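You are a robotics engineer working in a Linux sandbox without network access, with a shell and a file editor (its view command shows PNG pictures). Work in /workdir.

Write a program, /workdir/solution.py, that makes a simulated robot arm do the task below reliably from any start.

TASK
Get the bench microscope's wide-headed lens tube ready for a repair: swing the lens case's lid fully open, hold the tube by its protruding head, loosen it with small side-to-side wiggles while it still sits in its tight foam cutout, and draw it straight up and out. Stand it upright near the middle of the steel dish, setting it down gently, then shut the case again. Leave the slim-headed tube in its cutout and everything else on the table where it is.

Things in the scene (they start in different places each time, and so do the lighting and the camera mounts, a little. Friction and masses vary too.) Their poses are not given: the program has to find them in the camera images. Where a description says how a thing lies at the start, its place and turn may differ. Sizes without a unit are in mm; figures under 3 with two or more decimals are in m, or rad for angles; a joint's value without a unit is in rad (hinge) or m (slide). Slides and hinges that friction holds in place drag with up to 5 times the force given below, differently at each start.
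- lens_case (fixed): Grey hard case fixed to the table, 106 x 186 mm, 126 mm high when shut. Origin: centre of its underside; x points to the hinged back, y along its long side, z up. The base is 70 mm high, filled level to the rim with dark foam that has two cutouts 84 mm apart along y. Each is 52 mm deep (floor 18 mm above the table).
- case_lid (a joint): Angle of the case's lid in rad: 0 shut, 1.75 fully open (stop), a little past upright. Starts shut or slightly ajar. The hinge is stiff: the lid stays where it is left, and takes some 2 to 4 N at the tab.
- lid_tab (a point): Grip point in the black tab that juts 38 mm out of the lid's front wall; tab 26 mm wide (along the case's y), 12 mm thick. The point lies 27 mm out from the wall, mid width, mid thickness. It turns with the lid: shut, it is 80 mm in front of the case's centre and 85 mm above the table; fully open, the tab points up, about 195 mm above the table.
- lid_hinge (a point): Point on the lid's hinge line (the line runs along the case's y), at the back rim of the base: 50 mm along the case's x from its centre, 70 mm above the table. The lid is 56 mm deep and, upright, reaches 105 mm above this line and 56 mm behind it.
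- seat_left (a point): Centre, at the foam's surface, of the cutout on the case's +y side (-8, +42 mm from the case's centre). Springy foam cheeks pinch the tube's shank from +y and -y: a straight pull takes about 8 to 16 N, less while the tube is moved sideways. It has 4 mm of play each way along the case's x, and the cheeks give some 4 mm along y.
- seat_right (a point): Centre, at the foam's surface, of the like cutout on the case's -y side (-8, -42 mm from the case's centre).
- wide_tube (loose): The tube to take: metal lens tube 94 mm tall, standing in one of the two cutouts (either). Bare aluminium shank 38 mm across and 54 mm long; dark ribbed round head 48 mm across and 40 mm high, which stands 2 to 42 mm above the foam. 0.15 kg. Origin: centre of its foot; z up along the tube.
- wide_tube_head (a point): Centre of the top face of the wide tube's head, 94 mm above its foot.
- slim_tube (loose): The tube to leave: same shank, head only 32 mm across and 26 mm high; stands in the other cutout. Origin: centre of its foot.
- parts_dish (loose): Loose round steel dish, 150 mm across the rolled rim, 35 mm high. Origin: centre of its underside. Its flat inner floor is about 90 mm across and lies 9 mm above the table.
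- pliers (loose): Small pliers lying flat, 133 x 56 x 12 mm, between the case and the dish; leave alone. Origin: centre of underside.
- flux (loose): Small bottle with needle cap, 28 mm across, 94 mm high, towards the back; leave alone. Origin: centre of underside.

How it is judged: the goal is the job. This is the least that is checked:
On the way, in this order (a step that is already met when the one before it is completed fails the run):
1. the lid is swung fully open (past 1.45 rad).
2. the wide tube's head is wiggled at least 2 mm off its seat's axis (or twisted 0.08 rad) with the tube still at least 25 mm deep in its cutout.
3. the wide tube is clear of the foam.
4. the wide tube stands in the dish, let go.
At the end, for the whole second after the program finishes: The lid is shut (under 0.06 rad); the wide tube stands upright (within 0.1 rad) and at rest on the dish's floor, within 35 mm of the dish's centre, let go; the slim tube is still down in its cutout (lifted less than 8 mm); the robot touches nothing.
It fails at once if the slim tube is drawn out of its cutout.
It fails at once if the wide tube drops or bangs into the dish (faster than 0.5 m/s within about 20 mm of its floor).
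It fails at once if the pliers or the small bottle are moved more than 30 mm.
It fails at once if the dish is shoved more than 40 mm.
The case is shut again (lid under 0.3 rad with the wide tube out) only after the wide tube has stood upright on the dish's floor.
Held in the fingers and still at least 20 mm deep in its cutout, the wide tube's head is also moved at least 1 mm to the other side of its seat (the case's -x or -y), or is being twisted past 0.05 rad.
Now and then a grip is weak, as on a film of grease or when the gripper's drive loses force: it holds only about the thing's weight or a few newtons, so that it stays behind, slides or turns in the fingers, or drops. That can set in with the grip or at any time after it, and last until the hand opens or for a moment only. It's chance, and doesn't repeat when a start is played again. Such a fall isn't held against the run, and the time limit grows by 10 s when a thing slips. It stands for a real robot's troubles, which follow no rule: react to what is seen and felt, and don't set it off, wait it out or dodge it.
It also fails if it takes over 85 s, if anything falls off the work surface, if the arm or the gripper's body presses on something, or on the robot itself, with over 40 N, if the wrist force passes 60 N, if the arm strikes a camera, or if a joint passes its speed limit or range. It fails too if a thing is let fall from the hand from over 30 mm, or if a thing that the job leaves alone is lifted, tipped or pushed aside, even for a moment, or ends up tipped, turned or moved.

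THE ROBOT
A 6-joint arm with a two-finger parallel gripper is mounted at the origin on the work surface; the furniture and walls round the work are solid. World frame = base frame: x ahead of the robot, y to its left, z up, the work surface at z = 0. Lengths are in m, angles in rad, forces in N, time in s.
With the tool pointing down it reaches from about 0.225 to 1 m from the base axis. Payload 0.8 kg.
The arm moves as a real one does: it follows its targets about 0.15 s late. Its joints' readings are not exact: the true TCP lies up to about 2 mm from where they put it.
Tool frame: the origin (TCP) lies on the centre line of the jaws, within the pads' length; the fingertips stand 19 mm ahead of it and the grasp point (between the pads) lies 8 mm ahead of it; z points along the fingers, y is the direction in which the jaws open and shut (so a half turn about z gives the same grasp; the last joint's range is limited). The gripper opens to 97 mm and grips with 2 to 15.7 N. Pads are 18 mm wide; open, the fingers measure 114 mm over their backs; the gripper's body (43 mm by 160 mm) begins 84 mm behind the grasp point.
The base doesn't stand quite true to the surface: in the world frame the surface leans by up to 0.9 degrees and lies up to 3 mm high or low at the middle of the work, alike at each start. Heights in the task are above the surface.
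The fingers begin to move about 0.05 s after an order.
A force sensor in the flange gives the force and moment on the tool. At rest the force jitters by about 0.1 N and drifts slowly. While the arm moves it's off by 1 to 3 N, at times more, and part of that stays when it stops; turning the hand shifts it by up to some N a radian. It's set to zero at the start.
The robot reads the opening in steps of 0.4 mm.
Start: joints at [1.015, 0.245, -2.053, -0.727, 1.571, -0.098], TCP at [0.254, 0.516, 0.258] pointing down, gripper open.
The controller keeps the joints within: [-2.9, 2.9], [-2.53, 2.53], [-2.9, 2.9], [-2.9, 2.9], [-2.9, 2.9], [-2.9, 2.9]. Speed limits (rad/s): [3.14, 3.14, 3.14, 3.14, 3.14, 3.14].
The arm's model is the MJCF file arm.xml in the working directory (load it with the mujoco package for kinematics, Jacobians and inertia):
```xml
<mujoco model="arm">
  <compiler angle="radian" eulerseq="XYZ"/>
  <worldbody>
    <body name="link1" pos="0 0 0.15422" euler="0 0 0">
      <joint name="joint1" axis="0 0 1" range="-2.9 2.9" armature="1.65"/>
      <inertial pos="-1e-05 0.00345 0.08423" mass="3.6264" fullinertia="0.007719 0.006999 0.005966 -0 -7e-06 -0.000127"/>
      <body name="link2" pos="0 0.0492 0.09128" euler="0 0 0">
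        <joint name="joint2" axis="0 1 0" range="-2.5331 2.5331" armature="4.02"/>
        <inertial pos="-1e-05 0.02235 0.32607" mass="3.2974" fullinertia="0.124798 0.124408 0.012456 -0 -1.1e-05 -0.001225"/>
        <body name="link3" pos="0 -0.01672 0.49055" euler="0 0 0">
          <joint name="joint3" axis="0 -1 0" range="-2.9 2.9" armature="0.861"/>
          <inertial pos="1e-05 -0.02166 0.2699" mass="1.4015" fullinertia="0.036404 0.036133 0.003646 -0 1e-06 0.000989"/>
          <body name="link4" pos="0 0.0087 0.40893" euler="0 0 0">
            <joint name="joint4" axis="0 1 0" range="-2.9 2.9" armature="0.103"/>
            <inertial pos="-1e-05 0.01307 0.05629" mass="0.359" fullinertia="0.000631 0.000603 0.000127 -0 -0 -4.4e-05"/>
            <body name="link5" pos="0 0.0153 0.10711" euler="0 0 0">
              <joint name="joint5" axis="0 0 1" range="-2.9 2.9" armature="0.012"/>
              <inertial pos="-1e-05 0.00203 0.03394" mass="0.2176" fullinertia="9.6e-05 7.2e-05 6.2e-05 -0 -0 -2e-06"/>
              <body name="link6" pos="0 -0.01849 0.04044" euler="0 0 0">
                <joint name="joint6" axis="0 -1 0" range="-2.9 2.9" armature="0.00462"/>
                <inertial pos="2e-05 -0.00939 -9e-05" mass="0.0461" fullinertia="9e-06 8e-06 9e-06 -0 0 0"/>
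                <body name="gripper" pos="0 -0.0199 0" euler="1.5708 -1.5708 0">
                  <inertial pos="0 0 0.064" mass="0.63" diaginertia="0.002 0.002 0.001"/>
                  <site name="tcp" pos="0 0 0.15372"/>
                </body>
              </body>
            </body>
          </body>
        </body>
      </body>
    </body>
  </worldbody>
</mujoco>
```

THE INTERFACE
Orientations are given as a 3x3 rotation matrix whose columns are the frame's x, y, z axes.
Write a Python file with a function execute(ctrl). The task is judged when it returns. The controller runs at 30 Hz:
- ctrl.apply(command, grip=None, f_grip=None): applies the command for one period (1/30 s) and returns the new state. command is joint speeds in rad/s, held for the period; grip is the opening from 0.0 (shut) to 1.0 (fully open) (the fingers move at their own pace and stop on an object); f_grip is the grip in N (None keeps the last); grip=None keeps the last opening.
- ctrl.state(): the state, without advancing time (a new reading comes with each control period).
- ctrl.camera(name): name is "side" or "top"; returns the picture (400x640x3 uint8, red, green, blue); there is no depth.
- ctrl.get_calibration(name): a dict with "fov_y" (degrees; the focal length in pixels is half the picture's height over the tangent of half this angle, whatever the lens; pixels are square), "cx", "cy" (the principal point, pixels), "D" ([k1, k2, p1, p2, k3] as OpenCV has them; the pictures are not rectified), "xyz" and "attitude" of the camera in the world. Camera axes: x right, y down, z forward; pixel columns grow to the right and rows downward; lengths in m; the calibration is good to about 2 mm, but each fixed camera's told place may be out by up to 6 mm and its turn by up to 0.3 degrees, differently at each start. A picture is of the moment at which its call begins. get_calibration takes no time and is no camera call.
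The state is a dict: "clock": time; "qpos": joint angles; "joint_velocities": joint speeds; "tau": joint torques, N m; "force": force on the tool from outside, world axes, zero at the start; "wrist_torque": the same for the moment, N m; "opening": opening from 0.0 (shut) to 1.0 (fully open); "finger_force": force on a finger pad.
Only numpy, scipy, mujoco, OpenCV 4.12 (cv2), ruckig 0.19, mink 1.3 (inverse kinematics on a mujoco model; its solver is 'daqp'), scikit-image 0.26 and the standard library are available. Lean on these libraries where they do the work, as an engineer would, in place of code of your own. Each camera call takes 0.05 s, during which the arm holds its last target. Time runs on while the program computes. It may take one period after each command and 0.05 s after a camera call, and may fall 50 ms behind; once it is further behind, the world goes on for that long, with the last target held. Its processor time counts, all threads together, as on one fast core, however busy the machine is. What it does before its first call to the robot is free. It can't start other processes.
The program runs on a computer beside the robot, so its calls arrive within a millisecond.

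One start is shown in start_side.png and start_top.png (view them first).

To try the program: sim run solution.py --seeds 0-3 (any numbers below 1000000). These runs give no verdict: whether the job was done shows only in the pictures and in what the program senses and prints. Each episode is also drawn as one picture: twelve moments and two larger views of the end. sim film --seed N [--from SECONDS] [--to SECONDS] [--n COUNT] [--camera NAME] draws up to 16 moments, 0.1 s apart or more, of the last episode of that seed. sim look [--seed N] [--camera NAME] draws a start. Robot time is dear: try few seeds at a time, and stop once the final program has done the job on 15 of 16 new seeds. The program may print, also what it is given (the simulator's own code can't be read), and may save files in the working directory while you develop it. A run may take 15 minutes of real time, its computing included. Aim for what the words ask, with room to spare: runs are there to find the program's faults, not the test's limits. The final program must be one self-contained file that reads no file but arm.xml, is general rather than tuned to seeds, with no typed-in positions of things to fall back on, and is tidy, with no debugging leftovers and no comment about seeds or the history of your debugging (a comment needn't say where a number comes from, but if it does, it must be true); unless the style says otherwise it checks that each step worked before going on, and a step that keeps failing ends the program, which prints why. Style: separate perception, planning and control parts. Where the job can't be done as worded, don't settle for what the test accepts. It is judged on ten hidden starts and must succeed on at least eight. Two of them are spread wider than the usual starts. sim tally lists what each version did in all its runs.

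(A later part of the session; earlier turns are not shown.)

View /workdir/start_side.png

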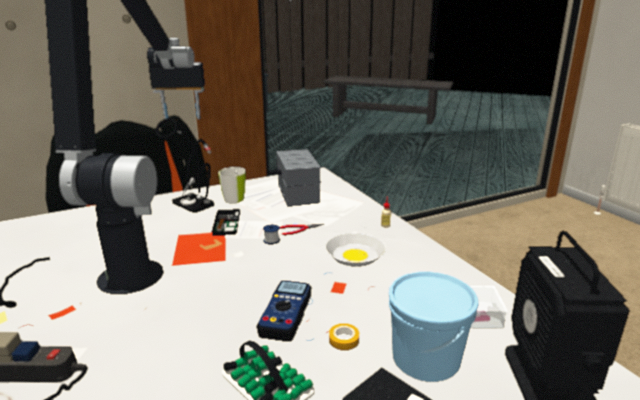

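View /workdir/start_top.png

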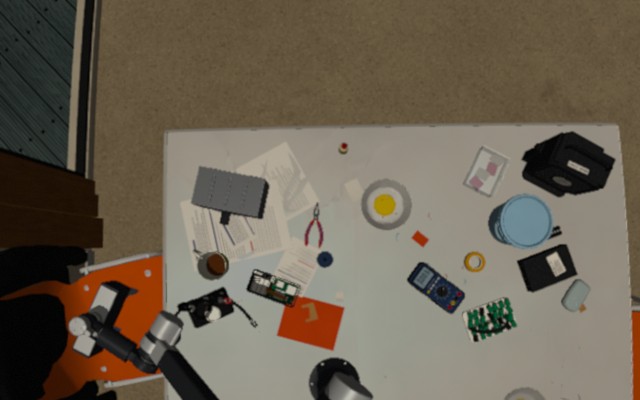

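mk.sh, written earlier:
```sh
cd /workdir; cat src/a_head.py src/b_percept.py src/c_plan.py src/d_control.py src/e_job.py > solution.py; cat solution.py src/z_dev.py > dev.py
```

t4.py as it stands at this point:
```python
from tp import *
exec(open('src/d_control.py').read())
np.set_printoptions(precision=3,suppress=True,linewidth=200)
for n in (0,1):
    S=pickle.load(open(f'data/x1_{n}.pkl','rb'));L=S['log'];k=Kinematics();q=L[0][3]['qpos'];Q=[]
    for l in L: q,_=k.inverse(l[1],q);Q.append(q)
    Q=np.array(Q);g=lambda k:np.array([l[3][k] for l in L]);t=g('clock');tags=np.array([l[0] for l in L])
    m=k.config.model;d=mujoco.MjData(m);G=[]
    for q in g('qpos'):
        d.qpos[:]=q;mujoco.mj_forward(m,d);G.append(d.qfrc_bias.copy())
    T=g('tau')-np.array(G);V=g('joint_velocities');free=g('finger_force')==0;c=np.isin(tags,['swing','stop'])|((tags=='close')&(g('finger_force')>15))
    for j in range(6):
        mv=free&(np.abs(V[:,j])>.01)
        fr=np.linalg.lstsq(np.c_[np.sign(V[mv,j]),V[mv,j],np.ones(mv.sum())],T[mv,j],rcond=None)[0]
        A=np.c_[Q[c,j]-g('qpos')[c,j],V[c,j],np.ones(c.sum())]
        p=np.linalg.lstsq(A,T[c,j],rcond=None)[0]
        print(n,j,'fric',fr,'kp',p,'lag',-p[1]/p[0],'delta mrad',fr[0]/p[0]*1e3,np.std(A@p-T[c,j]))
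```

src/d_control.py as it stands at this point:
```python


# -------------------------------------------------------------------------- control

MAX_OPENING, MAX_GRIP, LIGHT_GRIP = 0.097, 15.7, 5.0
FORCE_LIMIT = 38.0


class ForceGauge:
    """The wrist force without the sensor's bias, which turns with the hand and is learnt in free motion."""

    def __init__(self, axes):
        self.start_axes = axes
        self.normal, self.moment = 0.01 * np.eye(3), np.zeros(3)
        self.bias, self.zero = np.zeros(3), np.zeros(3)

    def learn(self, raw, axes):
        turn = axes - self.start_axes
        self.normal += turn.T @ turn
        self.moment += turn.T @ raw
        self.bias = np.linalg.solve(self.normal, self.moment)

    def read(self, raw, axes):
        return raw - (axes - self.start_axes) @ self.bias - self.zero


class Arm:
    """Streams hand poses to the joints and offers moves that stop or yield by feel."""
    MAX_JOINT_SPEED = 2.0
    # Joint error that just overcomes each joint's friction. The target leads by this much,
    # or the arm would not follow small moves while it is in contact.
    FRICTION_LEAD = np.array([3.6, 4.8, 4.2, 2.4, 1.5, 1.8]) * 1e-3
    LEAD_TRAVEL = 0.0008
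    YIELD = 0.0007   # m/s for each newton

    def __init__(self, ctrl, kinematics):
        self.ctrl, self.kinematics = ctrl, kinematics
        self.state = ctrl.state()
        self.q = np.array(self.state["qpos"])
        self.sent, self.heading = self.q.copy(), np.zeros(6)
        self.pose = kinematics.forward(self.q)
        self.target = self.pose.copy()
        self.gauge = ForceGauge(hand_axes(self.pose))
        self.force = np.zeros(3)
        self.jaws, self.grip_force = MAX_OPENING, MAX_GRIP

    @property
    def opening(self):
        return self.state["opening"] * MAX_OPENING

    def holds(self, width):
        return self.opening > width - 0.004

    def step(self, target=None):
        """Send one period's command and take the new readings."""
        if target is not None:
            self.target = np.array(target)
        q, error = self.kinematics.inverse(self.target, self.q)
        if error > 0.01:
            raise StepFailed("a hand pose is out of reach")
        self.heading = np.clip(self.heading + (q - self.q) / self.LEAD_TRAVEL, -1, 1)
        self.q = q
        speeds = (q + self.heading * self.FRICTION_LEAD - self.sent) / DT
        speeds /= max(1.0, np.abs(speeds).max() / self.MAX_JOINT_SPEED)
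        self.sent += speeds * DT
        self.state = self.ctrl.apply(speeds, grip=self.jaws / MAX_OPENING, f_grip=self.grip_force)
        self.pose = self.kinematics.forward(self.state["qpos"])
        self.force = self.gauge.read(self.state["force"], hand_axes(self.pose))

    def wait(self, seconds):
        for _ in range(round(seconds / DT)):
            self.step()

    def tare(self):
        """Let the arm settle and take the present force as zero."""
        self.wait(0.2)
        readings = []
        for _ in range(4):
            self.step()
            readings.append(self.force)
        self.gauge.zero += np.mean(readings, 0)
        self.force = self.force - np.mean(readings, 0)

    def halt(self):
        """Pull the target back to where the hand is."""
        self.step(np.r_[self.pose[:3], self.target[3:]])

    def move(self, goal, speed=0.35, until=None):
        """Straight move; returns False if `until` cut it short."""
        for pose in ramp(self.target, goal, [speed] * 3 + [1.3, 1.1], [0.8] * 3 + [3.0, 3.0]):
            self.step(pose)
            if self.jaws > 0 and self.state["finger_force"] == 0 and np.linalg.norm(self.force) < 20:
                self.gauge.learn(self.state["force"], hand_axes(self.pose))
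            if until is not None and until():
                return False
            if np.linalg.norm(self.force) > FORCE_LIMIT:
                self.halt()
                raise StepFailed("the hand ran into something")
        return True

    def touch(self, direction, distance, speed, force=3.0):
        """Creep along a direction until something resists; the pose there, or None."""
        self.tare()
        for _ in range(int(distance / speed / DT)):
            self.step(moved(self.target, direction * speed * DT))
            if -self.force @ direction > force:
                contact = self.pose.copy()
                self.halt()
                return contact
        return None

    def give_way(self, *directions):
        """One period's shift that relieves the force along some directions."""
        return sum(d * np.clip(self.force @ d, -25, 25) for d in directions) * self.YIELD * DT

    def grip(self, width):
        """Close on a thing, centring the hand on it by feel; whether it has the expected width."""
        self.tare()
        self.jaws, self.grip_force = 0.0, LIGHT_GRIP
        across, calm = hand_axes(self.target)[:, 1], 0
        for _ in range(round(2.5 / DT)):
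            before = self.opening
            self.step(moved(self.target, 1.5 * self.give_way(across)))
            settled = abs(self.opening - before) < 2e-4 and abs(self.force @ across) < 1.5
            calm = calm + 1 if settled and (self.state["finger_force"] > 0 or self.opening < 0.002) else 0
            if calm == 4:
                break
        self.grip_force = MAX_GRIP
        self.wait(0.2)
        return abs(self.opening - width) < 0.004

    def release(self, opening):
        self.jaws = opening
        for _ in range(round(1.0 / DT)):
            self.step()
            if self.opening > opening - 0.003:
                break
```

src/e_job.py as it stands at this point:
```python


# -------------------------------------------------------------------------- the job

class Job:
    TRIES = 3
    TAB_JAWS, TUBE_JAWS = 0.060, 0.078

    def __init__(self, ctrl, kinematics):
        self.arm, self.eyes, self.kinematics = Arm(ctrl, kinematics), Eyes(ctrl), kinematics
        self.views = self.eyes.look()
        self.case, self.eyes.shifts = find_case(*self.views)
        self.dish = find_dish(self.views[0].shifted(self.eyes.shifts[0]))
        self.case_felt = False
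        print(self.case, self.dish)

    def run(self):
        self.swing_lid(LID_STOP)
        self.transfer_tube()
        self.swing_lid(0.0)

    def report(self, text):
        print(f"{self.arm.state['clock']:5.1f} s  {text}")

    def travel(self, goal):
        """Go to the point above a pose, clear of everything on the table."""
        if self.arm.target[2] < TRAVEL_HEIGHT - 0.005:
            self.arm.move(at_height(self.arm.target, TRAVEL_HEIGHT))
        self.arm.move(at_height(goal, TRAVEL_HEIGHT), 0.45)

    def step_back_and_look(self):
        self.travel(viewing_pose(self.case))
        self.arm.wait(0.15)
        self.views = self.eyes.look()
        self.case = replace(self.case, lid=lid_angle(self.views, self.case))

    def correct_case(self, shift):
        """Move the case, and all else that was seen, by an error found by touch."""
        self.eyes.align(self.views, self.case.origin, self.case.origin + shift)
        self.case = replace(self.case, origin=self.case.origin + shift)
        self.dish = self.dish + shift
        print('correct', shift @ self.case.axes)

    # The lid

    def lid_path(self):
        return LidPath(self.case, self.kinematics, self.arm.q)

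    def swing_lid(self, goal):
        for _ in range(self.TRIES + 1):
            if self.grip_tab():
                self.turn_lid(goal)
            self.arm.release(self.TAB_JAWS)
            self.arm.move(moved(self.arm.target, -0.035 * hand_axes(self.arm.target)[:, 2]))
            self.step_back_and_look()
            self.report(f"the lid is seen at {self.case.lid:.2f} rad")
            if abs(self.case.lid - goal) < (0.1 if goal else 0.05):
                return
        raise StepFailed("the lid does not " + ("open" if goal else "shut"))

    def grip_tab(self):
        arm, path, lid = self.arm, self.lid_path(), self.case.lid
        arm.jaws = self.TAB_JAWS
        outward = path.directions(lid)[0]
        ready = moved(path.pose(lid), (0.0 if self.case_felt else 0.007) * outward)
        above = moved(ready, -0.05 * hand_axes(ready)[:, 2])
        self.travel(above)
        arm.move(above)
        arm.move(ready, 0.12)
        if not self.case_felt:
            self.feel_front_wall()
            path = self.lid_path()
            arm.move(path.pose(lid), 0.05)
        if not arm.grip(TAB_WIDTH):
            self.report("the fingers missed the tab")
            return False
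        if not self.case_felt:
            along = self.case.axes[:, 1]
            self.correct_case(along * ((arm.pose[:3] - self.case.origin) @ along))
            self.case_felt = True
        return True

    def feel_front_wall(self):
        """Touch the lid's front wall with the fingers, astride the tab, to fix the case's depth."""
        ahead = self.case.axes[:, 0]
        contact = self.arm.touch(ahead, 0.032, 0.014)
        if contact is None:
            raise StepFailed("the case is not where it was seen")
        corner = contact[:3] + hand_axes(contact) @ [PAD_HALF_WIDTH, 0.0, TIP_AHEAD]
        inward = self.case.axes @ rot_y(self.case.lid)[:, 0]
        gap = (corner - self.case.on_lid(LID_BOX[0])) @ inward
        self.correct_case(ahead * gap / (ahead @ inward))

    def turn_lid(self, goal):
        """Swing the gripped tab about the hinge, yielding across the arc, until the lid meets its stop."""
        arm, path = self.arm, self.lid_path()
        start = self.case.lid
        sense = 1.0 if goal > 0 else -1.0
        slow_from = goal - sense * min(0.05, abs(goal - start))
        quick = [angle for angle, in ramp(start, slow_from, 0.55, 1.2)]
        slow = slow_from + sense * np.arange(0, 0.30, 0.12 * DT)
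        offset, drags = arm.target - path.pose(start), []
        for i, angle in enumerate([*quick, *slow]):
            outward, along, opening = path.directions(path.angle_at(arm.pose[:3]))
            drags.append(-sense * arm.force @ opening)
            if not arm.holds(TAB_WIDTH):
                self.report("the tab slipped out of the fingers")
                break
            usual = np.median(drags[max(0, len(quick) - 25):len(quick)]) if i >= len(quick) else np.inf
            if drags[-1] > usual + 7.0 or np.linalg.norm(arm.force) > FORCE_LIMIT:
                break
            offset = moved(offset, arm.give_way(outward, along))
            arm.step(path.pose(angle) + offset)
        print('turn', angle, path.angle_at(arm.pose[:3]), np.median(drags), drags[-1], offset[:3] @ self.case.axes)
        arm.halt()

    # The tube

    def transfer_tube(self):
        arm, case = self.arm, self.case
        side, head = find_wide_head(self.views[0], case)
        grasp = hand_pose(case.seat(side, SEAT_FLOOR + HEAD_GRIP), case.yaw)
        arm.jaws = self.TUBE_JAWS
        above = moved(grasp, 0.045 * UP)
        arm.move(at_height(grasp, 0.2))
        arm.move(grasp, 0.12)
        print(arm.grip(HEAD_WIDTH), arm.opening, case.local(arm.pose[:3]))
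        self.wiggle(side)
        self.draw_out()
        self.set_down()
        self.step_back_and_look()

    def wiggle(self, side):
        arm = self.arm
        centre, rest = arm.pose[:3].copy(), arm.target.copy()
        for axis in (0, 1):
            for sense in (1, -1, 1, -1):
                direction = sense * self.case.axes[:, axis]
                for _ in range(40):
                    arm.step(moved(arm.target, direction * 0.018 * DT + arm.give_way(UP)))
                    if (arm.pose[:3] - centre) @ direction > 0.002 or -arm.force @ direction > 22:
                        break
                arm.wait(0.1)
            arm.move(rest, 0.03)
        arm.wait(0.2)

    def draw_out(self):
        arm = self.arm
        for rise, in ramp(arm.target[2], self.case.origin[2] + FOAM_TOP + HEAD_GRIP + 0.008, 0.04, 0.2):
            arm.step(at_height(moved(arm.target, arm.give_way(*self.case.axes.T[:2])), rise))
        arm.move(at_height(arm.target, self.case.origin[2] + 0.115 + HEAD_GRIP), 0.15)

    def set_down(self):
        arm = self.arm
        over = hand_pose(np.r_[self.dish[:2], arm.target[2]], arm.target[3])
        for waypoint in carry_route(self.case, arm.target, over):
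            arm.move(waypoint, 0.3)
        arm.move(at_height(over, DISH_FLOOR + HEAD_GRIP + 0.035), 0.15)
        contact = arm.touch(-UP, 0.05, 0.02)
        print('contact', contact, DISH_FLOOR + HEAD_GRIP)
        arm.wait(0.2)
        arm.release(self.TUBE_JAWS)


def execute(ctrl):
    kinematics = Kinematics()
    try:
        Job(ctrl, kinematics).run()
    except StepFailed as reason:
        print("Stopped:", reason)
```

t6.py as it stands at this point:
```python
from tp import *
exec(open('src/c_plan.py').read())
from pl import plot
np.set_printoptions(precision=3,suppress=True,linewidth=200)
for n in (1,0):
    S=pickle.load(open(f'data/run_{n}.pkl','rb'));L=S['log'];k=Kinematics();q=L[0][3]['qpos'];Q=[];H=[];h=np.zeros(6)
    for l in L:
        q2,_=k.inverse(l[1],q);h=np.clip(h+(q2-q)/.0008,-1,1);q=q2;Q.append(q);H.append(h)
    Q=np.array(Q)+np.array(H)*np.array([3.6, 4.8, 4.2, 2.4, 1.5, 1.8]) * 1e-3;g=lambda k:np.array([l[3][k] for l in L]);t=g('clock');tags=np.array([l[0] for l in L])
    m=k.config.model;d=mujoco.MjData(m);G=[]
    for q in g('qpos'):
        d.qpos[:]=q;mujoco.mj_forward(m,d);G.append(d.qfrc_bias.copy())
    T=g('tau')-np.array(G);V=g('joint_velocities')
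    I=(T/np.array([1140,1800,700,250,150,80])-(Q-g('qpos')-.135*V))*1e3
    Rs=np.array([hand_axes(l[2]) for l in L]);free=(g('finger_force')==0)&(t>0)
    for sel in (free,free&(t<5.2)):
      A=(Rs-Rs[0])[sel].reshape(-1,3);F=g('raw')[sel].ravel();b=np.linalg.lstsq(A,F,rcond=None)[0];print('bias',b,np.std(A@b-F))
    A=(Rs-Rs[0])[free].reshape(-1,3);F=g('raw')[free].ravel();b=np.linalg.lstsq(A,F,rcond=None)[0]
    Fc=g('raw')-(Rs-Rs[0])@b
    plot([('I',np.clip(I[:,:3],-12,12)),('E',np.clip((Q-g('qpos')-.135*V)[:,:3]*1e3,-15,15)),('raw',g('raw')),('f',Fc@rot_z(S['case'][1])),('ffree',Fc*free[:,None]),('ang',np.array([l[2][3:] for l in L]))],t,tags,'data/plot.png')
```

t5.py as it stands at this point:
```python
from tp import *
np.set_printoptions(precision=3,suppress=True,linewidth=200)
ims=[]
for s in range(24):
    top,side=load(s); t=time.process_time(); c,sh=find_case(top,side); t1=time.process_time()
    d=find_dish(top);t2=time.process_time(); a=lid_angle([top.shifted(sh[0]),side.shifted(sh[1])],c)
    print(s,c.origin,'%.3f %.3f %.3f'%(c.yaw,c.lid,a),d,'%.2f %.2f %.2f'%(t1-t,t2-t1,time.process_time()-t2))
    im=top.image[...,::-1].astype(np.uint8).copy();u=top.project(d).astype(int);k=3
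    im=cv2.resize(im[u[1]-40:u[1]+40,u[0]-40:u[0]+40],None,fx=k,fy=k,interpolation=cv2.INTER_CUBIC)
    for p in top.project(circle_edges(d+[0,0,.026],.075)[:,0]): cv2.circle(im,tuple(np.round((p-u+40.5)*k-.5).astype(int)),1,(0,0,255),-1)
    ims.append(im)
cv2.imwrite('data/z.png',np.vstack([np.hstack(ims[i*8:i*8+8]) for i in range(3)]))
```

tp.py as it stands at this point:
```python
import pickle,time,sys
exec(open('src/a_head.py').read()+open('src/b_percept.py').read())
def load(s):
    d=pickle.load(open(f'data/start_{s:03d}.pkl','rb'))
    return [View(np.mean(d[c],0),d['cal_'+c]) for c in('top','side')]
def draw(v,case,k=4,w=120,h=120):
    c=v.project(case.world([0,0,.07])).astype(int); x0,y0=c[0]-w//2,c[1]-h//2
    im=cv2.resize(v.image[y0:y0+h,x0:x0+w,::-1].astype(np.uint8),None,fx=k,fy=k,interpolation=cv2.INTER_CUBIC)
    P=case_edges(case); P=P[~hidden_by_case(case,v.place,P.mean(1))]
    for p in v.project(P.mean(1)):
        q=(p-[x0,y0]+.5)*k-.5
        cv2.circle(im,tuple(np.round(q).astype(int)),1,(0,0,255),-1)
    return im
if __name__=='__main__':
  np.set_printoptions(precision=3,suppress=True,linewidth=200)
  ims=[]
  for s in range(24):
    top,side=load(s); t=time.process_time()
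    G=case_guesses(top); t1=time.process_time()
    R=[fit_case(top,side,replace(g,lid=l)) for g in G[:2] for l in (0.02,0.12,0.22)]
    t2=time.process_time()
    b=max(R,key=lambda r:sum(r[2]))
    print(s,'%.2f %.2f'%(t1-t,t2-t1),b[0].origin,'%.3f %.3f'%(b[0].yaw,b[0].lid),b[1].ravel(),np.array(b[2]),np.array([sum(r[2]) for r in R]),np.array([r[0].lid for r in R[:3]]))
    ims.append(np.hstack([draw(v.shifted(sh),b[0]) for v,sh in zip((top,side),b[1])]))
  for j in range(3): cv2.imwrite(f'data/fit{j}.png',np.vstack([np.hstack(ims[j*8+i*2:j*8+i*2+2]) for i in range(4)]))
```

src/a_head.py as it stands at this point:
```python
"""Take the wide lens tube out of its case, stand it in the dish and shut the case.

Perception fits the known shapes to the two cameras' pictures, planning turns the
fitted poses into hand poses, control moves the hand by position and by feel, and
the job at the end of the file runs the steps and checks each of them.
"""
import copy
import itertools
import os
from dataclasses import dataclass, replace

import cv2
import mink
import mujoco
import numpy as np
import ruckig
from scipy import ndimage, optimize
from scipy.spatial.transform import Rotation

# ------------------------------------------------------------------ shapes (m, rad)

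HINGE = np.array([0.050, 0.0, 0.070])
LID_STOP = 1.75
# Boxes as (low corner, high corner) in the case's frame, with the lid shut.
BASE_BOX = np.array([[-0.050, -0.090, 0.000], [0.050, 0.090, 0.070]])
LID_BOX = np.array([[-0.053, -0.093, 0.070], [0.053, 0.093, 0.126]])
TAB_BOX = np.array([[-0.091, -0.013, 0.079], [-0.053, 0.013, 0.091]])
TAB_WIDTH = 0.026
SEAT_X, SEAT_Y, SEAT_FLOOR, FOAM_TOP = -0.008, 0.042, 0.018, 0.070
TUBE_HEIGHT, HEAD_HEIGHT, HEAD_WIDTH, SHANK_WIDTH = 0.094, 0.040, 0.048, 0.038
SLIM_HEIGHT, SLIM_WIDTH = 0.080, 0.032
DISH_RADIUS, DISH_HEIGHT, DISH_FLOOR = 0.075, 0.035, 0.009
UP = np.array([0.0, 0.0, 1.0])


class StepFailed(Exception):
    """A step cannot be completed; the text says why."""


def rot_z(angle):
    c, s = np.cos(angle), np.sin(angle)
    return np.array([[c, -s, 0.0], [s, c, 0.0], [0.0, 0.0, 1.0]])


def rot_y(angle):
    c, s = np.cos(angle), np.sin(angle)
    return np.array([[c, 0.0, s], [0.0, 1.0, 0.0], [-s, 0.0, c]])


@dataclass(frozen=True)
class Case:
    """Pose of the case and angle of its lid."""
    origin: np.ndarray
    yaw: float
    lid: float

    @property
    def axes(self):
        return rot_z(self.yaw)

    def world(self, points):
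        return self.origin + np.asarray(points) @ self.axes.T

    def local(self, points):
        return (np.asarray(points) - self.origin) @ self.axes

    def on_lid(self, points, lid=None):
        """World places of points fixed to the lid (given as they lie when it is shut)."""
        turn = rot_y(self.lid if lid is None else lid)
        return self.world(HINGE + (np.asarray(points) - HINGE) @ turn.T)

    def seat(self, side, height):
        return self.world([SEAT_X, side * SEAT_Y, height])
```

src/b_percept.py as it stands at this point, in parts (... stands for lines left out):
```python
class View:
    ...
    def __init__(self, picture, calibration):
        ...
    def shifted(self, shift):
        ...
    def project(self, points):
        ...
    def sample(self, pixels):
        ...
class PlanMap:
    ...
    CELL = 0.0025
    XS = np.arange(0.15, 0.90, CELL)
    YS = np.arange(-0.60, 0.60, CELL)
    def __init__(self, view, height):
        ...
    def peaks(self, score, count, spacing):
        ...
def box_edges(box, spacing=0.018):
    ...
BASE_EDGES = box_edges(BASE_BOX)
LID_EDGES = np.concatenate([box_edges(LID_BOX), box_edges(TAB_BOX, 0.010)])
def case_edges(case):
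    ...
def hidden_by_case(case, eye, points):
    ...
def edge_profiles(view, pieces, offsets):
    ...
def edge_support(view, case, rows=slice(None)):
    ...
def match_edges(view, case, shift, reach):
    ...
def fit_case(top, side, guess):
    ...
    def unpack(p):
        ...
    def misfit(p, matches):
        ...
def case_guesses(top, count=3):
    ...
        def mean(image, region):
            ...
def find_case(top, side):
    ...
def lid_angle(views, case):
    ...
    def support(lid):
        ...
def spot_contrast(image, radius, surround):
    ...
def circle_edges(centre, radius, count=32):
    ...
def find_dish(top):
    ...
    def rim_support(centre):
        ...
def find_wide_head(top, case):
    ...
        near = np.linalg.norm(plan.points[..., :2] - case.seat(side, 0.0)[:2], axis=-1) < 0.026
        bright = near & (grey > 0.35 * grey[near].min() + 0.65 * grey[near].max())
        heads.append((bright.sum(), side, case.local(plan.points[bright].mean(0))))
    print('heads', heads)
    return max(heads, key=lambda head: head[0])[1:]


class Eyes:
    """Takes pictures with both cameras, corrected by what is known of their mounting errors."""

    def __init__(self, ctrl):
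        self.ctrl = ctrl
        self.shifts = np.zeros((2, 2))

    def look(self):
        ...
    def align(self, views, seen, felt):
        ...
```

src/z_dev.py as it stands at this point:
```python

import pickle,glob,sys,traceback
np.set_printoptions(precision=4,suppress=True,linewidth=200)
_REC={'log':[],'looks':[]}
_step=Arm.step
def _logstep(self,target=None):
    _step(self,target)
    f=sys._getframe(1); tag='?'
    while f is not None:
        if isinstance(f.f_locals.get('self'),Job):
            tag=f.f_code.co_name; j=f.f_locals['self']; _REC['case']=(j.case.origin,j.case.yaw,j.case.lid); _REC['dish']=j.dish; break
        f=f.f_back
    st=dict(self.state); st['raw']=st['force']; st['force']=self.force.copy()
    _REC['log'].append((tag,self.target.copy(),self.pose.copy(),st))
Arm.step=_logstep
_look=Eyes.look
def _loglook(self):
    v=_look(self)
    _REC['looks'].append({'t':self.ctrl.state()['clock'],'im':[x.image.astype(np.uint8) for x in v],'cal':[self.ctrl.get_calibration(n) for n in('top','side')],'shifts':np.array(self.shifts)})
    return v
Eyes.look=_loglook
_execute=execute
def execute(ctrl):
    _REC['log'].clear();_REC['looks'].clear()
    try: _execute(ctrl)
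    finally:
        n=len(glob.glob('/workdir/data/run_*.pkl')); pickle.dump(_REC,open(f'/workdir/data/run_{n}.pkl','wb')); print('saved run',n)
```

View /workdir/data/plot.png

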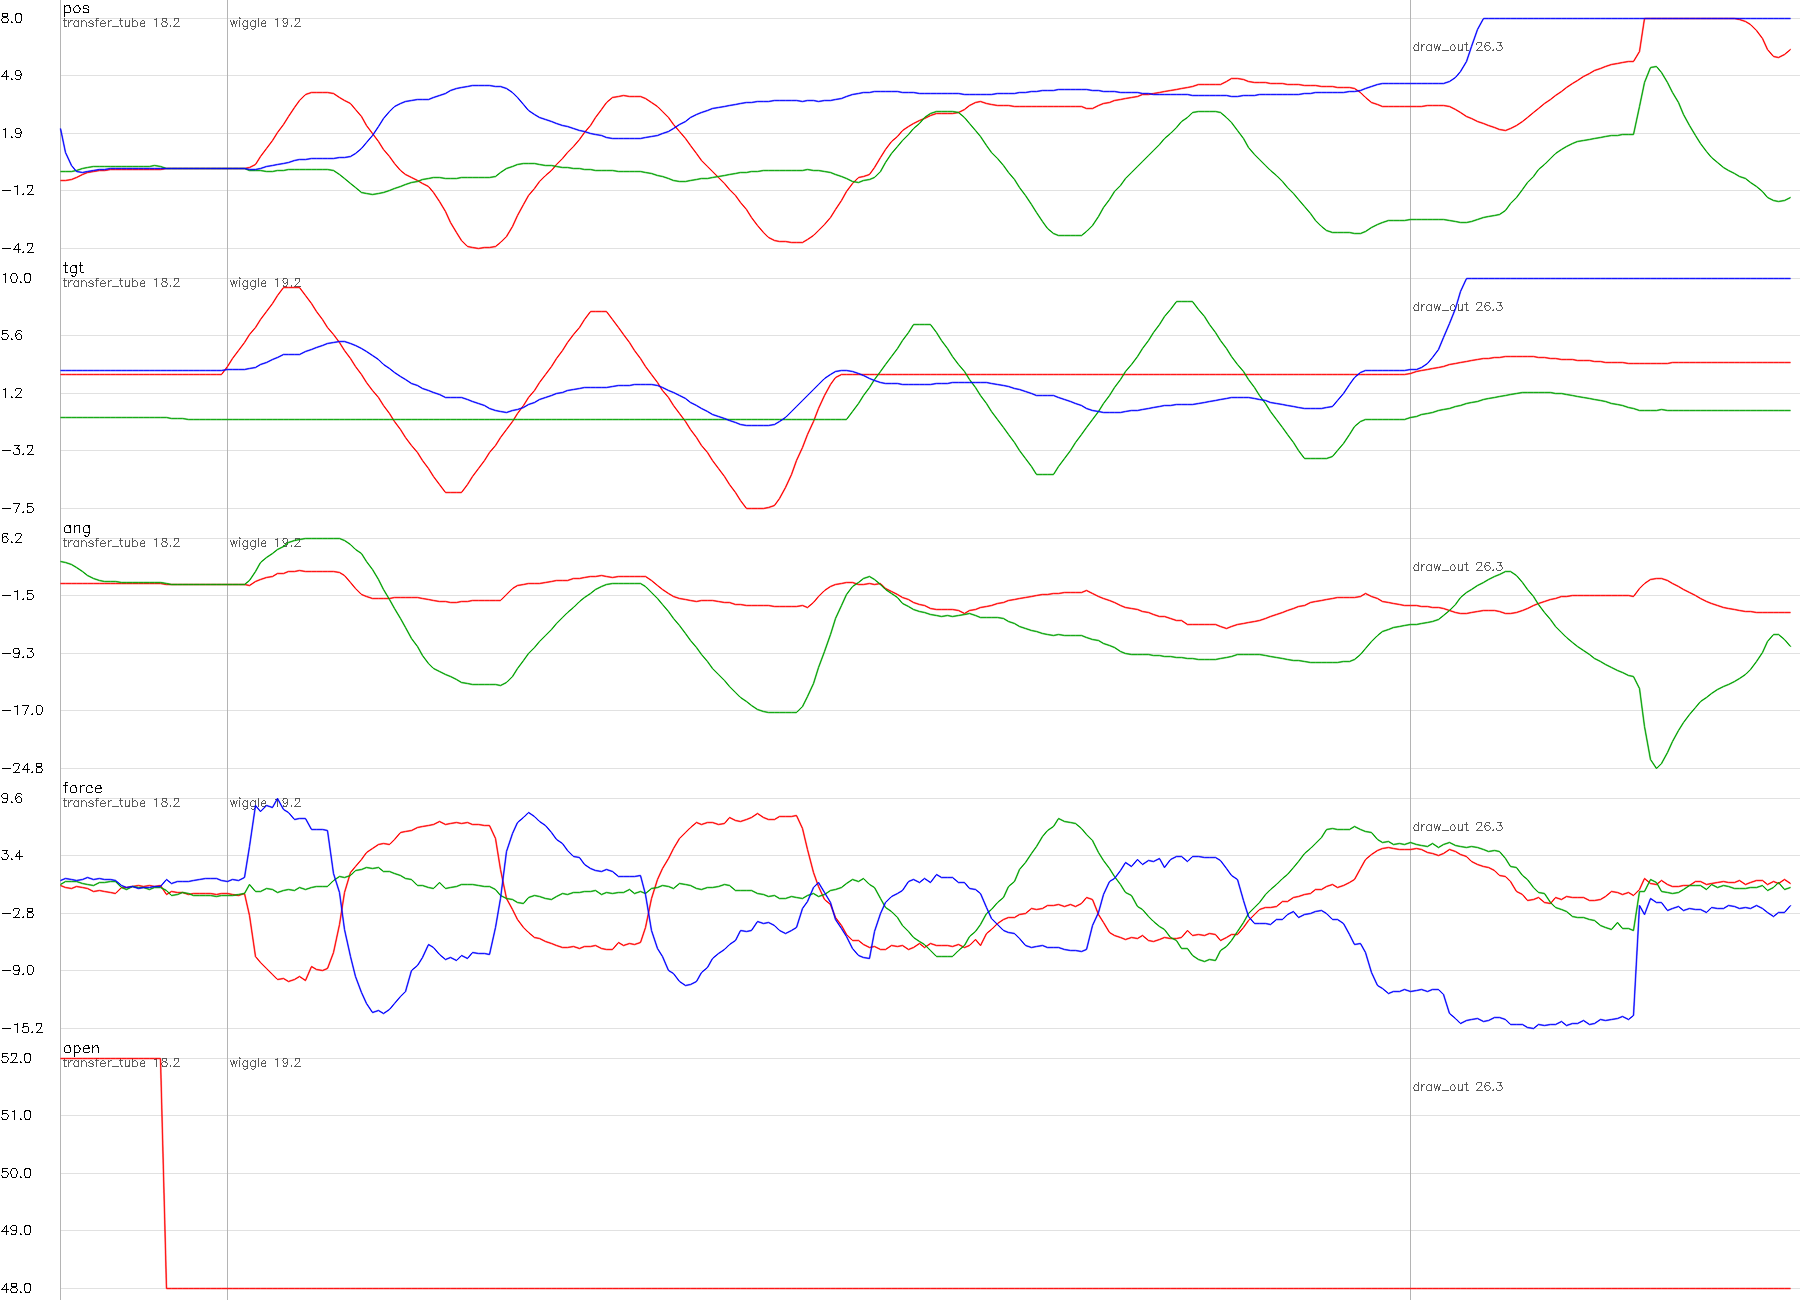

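```bash
cd /workdir; python - <<'E'
s=open('src/d_control.py').read()
s=s.replace('''    # Joint error that just overcomes each joint's friction. The target leads by this much,
    # or the arm would not follow small moves while it is in contact.
''','''    # Joint error that just overcomes each joint's friction. When a joint reverses, its target
    # leads by this much; without load the servo soon cancels friction itself and the lead fades.
''')
s=s.replace("LEAD_TRAVEL = 0.0008\n","LEAD_TRAVEL, LEAD_FADE = 0.0008, 0.25\n")
s=s.replace("self.sent, self.heading = self.q.copy(), np.zeros(6)","self.sent, self.heading, self.lead = self.q.copy(), np.zeros(6), np.zeros(6)")
s=s.replace('''        self.heading = np.clip(self.heading + (q - self.q) / self.LEAD_TRAVEL, -1, 1)
        self.q = q
        speeds = (q + self.heading * self.FRICTION_LEAD - self.sent) / DT
''','''        heading = np.clip(self.heading + (q - self.q) / self.LEAD_TRAVEL, -1, 1)
        self.lead += (heading - self.heading) * self.FRICTION_LEAD
        if self.state["finger_force"] == 0 or np.linalg.norm(self.force) < 3.0:
            self.lead *= 1 - DT / self.LEAD_FADE
        self.q, self.heading = q, heading
        speeds = (q + self.lead - self.sent) / DT
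''')
s=s.replace("0.01 * np.eye(3)","0.2 * np.eye(3)").replace("[0.8] * 3 + [3.0, 3.0]","[1.2] * 3 + [3.5, 3.5]")
open('src/d_control.py','w').write(s)
s=open('src/e_job.py').read()
s=s.replace('''        self.travel(above)
''','''        self.travel(above if self.case_felt else hand_pose(above[:3], above[3]))
''')
open('src/e_job.py','w').write(s)
E
sh mk.sh; cat > src/x2.py <<'E'

def _lay(self, xy, yaw, floor=0.0):
    # test only: turn the held tube on its side and let go just above the surface
    arm=self.arm
    arm.move(at_height(arm.target,.25))
    arm.move(hand_pose(np.r_[xy,.25],yaw,0.0))
    arm.move(hand_pose(np.r_[xy,.16],yaw,1.0))
    arm.move(hand_pose(np.r_[xy,.085+floor],yaw,1.0),.15)
    arm.touch(-UP,.06,.025,2.5)
    arm.release(.09); arm.wait(.5)
    arm.move(moved(arm.target,-.05*hand_axes(arm.target)[:,2]))
    arm.wait(1.0)
def _set_down(self):
    mid=.5*(self.case.origin+self.dish)[:2]
    _lay(self,self.dish[:2]+[.02,0] if self.case.origin[1]<0 else self.dish[:2]+[-.10,.10],0.3)
    self.step_back_and_look()
    raise StepFailed('test end')
Job.set_down=_set_down
E
cat dev.py src/x2.py > exp.py; sim run exp.py --seeds 6-7
cat > sh.py <<'E'
import pickle,sys,cv2,numpy as np
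rows=[]
for a in sys.argv[1:]:
    n,i=map(int,a.split(':')); S=pickle.load(open(f'data/run_{n}.pkl','rb')); l=S['looks'][i]; r=S['looks'][1]
    f=lambda im,c:cv2.resize((im[120:280,170:450] if c==0 else im[130:290,190:470])[...,::-1],None,fx=1.7,fy=1.7,interpolation=cv2.INTER_CUBIC)
    rows.append(np.hstack([f(x,c) for c in(0,1) for x in (l['im'][c],np.clip(128+2*(l['im'][c].astype(int)-r['im'][c]),0,255).astype(np.uint8))]))
cv2.imwrite('data/z.png',np.vstack(rows))
E
python sh.py 0:2 1:2 2:2 3:2
```

View /workdir/data/z.png

```text
seed 6: ran (39.82 s, 1.28 s of it while the program computed)
  peaks (forces smoothed over 0.04 s; joint_speed as a share of its limit): {'wrist_N': 20.38, 'joint_speed': 0.55}
  printed:
    Case(origin=array([0.4772, 0.1666, 0.0004]), yaw=np.float64(-0.0843182415350368), lid=np.float64(0.09002810459406665)) [ 0.535  -0.1725  0.009 ]
    correct [-0.0017 -0.      0.    ]
    correct [ 0.     -0.0035  0.    ]
    turn 1.736 1.7430715126326373 5.543570014227013 14.860551912950081 [ 0.0011  0.0018 -0.0063]
     14.8 s  the lid is seen at 1.75 rad
    heads [(np.int64(68), 1, array([-0.0088,  0.0413,  0.112 ])), (np.int64(154), -1, array([-0.0076, -0.0408,  0.112 ]))]
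    True 0.04797160314830157 [-0.007  -0.0418  0.0919]
    Stopped: test end
    saved run 2
seed 7: ran (40.07 s, 1.37 s of it while the program computed)
  peaks (forces smoothed over 0.04 s; joint_speed as a share of its limit): {'wrist_N': 13.69, 'joint_speed': 0.63}
  printed:
    Case(origin=array([ 0.5229, -0.156 , -0.0004]), yaw=np.float64(-0.16306042317645056), lid=np.float64(0.010777839341387022)) [0.4575 0.1225 0.009 ]
    correct [0.001 0.    0.   ]
    correct [-0.     -0.0046  0.    ]
    turn 1.744 1.764420387482318 4.207506896064071 11.14233451427091 [ 0.0027 -0.0025 -0.0063]
     15.6 s  the lid is seen at 1.75 rad
    heads [(np.int64(164), 1, array([-0.0065,  0.0409,  0.112 ])), (np.int64(72), -1, array([-0.0083, -0.0412,  0.112 ]))]
    True 0.04797160314830157 [-0.0072  0.0418  0.092 ]
    Stopped: test end
    saved run 3
seed 6 drawn, picture: /workdir/pics/film_30_6.png
seed 7 drawn, picture: /workdir/pics/film_30_7.png
2 run
```

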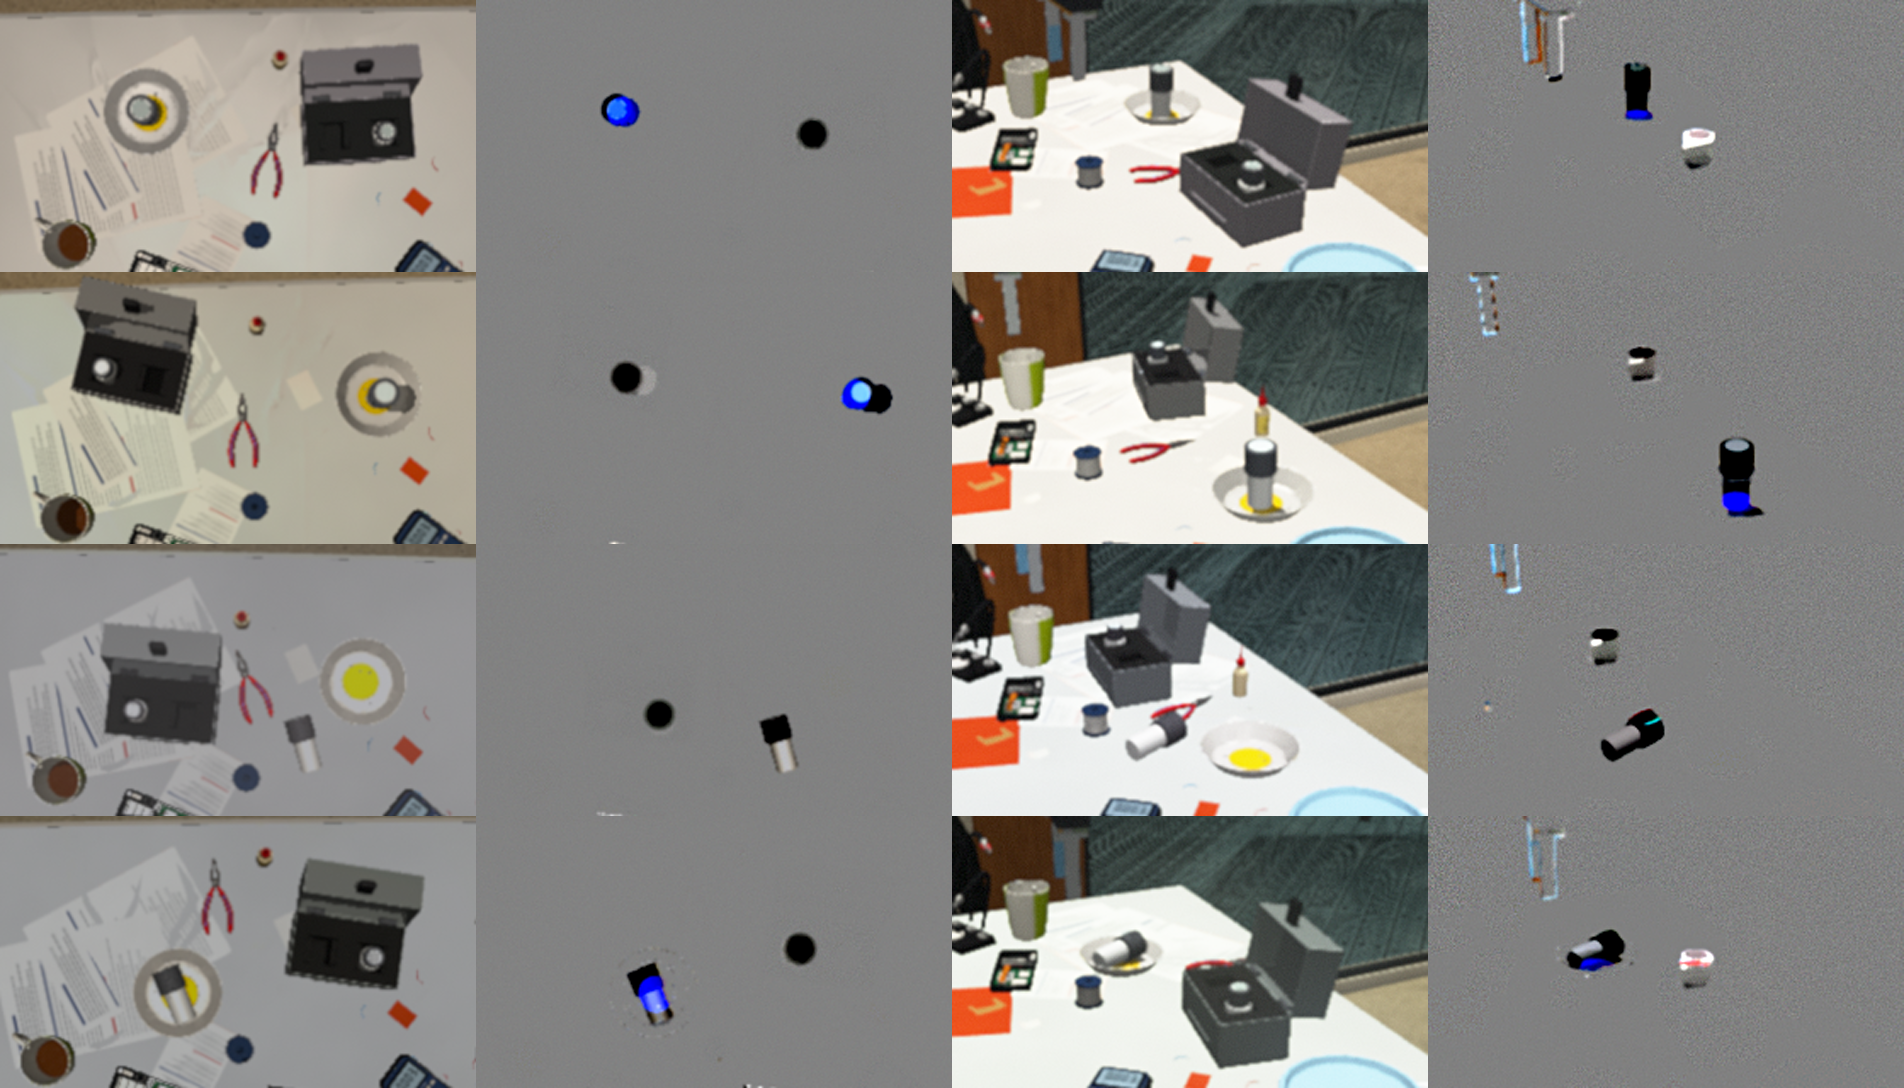

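```bash
cd /workdir; python - <<'E'
s=open('src/a_head.py').read()
s=s.replace("SLIM_HEIGHT, SLIM_WIDTH = 0.080, 0.032\n","SHANK_LENGTH = TUBE_HEIGHT - HEAD_HEIGHT\nHEAD_MIDDLE = TUBE_HEIGHT - HEAD_HEIGHT / 2\n")
s=s.rstrip('\n')+'''


@dataclass(frozen=True)
class Tube:
    """Middle of the wide tube's head, and the unit vector from its foot to its head."""
    head: np.ndarray
    axis: np.ndarray

    @property
    def foot(self):
        return self.head - HEAD_MIDDLE * self.axis

    @property
    def lean(self):
        return np.arccos(np.clip(self.axis[2], -1, 1))

'''
open('src/a_head.py','w').write(s)
s=open('src/b_percept.py').read()
new='''def tube_surface():
    """Points spread over the tube (origin: middle of the head), with normals, areas and darkness."""
    rings = [(SHANK_WIDTH / 2, (i + 0.5) * SHANK_LENGTH / 6, SHANK_LENGTH / 6, 0, False) for i in range(6)]
    rings += [(HEAD_WIDTH / 2, SHANK_LENGTH + (i + 0.5) * HEAD_HEIGHT / 5, HEAD_HEIGHT / 5, 0, True) for i in range(5)]
    rings += [(0.006, TUBE_HEIGHT, 0.010, 1, False), (0.014, TUBE_HEIGHT, 0.007, 1, False),
              (0.0215, TUBE_HEIGHT, 0.006, 1, True), (0.012, 0.0, 0.015, -1, False)]
    rows = []
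    for i, (radius, height, width, facing, dark) in enumerate(rings):
        for angle in (np.arange(14) + i / 2) * 2 * np.pi / 14:
            out = rot_z(angle)[:, 0]
            rows.append((radius * out + (height - HEAD_MIDDLE) * UP, facing * UP if facing else out,
                         2 * np.pi * radius * width / 14, dark))
    return [np.array(column) for column in zip(*rows)]


def unit(vectors):
    return vectors / np.linalg.norm(vectors, axis=-1, keepdims=True)


class TubeFinder:
    """Finds the wide tube in any attitude, from its dark head, its light shank and top, and
    from what has changed since the pictures in which it still sat in its cutout."""
    POINTS, NORMALS, AREAS, DARK = tube_surface()

    def __init__(self, views, case, seated, dish):
        self.before, self.case, self.seated, self.dish = views, case, seated, dish

    def evidence(self, view, before, penalty):
        """Views whose channels are how well each pixel suits a light part and a dark part, and its change."""
        grey = view.image.mean(-1) / np.percentile(PlanMap(before, 0.0).image.mean(-1), 75)
        difference = np.abs(cv2.blur(view.image - before.image, (2, 2))).max(-1)
        change = np.interp(difference, [6, 24], [0, 1])
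        outline = cv2.convexHull(np.int32(before.project(self.seated.head + 1.1 * self.POINTS[self.DARK]).round()))
        cv2.fillConvexPoly(change, outline, 0.4)
        suits = [np.interp(grey, [0.35, 0.55], [0, 1]), np.interp(grey, [0.50, 0.72], [1, 0])]
        maps = [change * (2 * suit - 1) + penalty * (1 - change) * (0.7 * suit - 1) for suit in suits]
        result = copy.copy(view)
        result.image = np.dstack([*maps, change]).astype(np.float32)
        return result

    def merit(self, evidence, heads, axes):
        """Evidence summed over the visible surface for many poses, as a share of the tube's side view."""
        first = unit(np.cross(axes, [0.48, 0.64, 0.6]))
        frames = np.stack([first, np.cross(axes, first), axes], 1)
        points = heads[:, None] + self.POINTS @ frames
        total = np.zeros(len(heads))
        for view in evidence:
            sight = np.einsum("nij,nj->ni", frames, unit(view.place - heads))
            weight = np.maximum(sight @ self.NORMALS.T, 0) * self.AREAS
            climb = (-HEAD_HEIGHT / 2 - self.POINTS[:, 2]) / np.maximum(sight[:, 2:], 1e-6)
            crossing = self.POINTS[:, :2] + climb[..., None] * sight[:, None, :2]
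            weight[(climb > 0) & ((crossing ** 2).sum(-1) < (HEAD_WIDTH / 2) ** 2)] = 0
            facing = weight > 0
            weight[facing] *= ~hidden_by_case(self.case, view.place, points[facing])
            values = view.sample(view.project(points))
            total += (weight * np.where(self.DARK, values[..., 1], values[..., 0])).sum(1)
        return total / (TUBE_HEIGHT * SHANK_WIDTH) - self.unsupported(heads, points) / 0.04

    def unsupported(self, heads, points):
        """How far each pose floats above, or sinks into, whatever could carry it there."""
        on_case = (np.abs(self.case.local(heads)[:, :2]) < LID_BOX[1, :2]).all(1)
        in_dish = np.linalg.norm((heads - self.dish)[:, :2], axis=1) < DISH_RADIUS
        lowest = points[..., 2].min(1)
        highest_rest = np.select([on_case, in_dish], [FOAM_TOP, 2 * DISH_FLOOR], 0.0) + 0.008
        return np.maximum(lowest - highest_rest, 0) + np.maximum(-0.005 - lowest, 0)

    def guesses(self, top):
        """Poses of every attitude and height along the lines of sight to the largest changes."""
        attitudes = [UP, -UP] + [rot_z(turn) @ rot_y(lean) @ UP for lean in (0.7, 1.2, 1.55)
                                 for turn in np.arange(12) * np.pi / 6]
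        plan = PlanMap(top, 0.05)
        change = cv2.GaussianBlur(plan.image[..., 2] - 0.15, (0, 0), 0.012 / plan.CELL)
        spots = [plan.points[cell] for cell in plan.peaks(change, 5, 0.03)]
        poses = [(spot + (top.place - spot) * (height - spot[2]) / (top.place - spot)[2] + slide * axis, axis)
                 for spot in spots for height in (0.028, 0.06, 0.095) for axis in attitudes for slide in (0, 0.035)]
        poses += [(self.seated.head + rise * UP, UP) for rise in np.arange(0, 0.06, 0.01)]
        return [np.array(column) for column in zip(*poses)]

    def find(self, views):
        evidence = [self.evidence(*both, penalty) for *both, penalty in zip(views, self.before, (1.0, 0.6))]
        heads, axes = self.guesses(evidence[0])
        merits = self.merit(evidence, heads, axes)
        random = np.random.default_rng(0)
        for spread in np.geomspace(1.0, 0.06, 14):
            best = np.argsort(-merits)[:3 + int(20 * spread)]
            parents = np.resize(best, 130)
            new_heads = heads[parents] + random.normal(0, 0.008 * spread, (130, 3))
            new_axes = unit(axes[parents] + random.normal(0, 0.2 * spread, (130, 3)))
            heads, axes = np.r_[heads[best], new_heads], np.r_[axes[best], new_axes]
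            merits = np.r_[merits[best], self.merit(evidence, new_heads, new_axes)]
        best = merits.argmax()
        print('tube merit', merits[best])
        if merits[best] < 0.1:
            raise StepFailed("the wide tube cannot be found")
        return Tube(heads[best], axes[best])


class Eyes:'''
s=s.replace("class Eyes:",new)
open('src/b_percept.py','w').write(s)
E
cat > tt.py <<'E'
from tp import *
np.set_printoptions(precision=4,suppress=True,linewidth=200)
rows=[]
for a in sys.argv[1:]:
    n,i=map(int,a.split(':')); S=pickle.load(open(f'data/run_{n}.pkl','rb'))
    V=lambda l:[View(im,c).shifted(s) for im,c,s in zip(l['im'],l['cal'],l['shifts'])]
    case=Case(S['case'][0],S['case'][1],1.75); 
    ref=next(V(l) for l in S['looks'][1:] if lid_angle(V(l),case)>1.6); cur=V(S['looks'][i])
    side,_=find_wide_head(ref[0],case)
    F=TubeFinder(ref,case,Tube(case.seat(side,SEAT_FLOOR+HEAD_MIDDLE),UP),S['dish'])
    t=time.process_time()
    try: T=F.find(cur)
    except StepFailed as e: print(a,e); continue
    print(a,'t %.2f'%(time.process_time()-t),'head',T.head,'lean %.3f'%T.lean,'foot-dish',T.foot-S['dish'],'foot-seat',T.foot-case.seat(side,SEAT_FLOOR))
    r=[]
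    for v in cur:
        c=v.project(T.head).astype(int);k=4;o=c-30
        im=cv2.resize(v.image[o[1]:o[1]+60,o[0]:o[0]+60,::-1].astype(np.uint8),None,fx=k,fy=k,interpolation=cv2.INTER_CUBIC)
        u=unit(np.cross(T.axis,[.48,.64,.6]));w=np.cross(T.axis,u)
        for rad,h,col in((.024,.02,(0,0,255)),(.024,-.02,(0,0,255)),(.019,-.074,(0,200,0))):
            an=np.linspace(0,6.28,24)[:,None]
            for p in v.project(T.head+h*T.axis+rad*(np.cos(an)*u+np.sin(an)*w)): cv2.circle(im,tuple(np.round((p-o+.5)*k-.5).astype(int)),1,col,-1)
        r.append(im)
    rows.append(np.hstack(r))
while len(rows)%4: rows.append(rows[0]*0)
cv2.imwrite('data/z.png',np.vstack([np.hstack(rows[i:i+4]) for i in range(0,len(rows),4)]))
E
OMP_NUM_THREADS=1 python tt.py 0:2 1:2 2:2 3:2 0:1 1:1 2:1 3:1 | grep -v heads
python - <<'E'
import pickle,numpy as np
for n in range(4):
    L=pickle.load(open(f'/workdir/data/run_{n}.pkl','rb'))['log']
    z0=[l for l in L if l[0]=='wiggle'][0][2][2]
    D=np.array([[l[2][2]-z0,l[3]['force'][2]] for l in L if l[0]=='draw_out'])
    i=np.flatnonzero(D[:,1]<-5)[-1]; print(n,D[i],D[i+1],D[:,1].min(),D[-8:,1].mean())
E
```

View /workdir/data/z.png

```text
tube merit 1.3615713981710553
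0:2 t 0.42 head [0.571  0.203  0.0787] lean 0.159 foot-dish [-0.0091 -0.0103 -0.0034] foot-seat [ 0.0395  0.3064 -0.0114]
tube merit 1.5570374223977856
1:2 t 0.40 head [ 0.5428 -0.2075  0.0786] lean 0.335 foot-dish [-0.0131 -0.0307 -0.0003] foot-seat [-0.0454 -0.4127 -0.0112]
tube merit 1.529273030844332
2:2 t 0.40 head [ 0.447  -0.0704  0.0233] lean 1.437 foot-dish [-0.155   0.0807  0.0044] foot-seat [-0.0856 -0.2172 -0.0049]
tube merit 1.756230891621704
3:2 t 0.37 head [0.4779 0.1336 0.0331] lean 1.587 foot-dish [-0.0488 -0.0111  0.0253] foot-seat [-0.1131  0.2246  0.0167]
tube merit 0.28252490025399674
0:1 t 0.27 head [ 0.5257 -0.1149  0.0893] lean 0.030 foot-dish [-0.0511 -0.318   0.0063] foot-seat [-0.0026 -0.0013 -0.0017]
tube merit 0.27907418057078587
1:1 t 0.27 head [0.5804 0.1865 0.0931] lean 0.134 foot-dish [0.0327 0.3955 0.0108] foot-seat [ 0.0004  0.0135 -0.0001]
tube merit 0.20087236098539465
2:1 t 0.25 head [0.4664 0.1261 0.0927] lean 0.208 foot-dish [-0.0588  0.3151  0.0113] foot-seat [0.0105 0.0172 0.0019]
tube merit 0.26101541315192167
3:1 t 0.26 head [ 0.5209 -0.1207  0.0906] lean 0.119 foot-dish [ 0.0549 -0.2416  0.0081] foot-seat [-0.0095 -0.0058 -0.0004]
0 [  0.05017544 -12.82636139] [ 0.05280028 -2.22839402] -14.111040068284112 -2.0666646056264586
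1 [  0.04958629 -13.85150516] [ 0.05203957 -2.04081537] -15.224010088511555 -2.2256257536238575
2 [  0.04952076 -12.20528424] [ 0.05131589 -3.33805969] -13.70830878258498 -2.722354815667607
3 [  0.04860639 -12.00618412] [ 0.05099686 -1.91581808] -13.40473734215861 -2.0830845012593056
```

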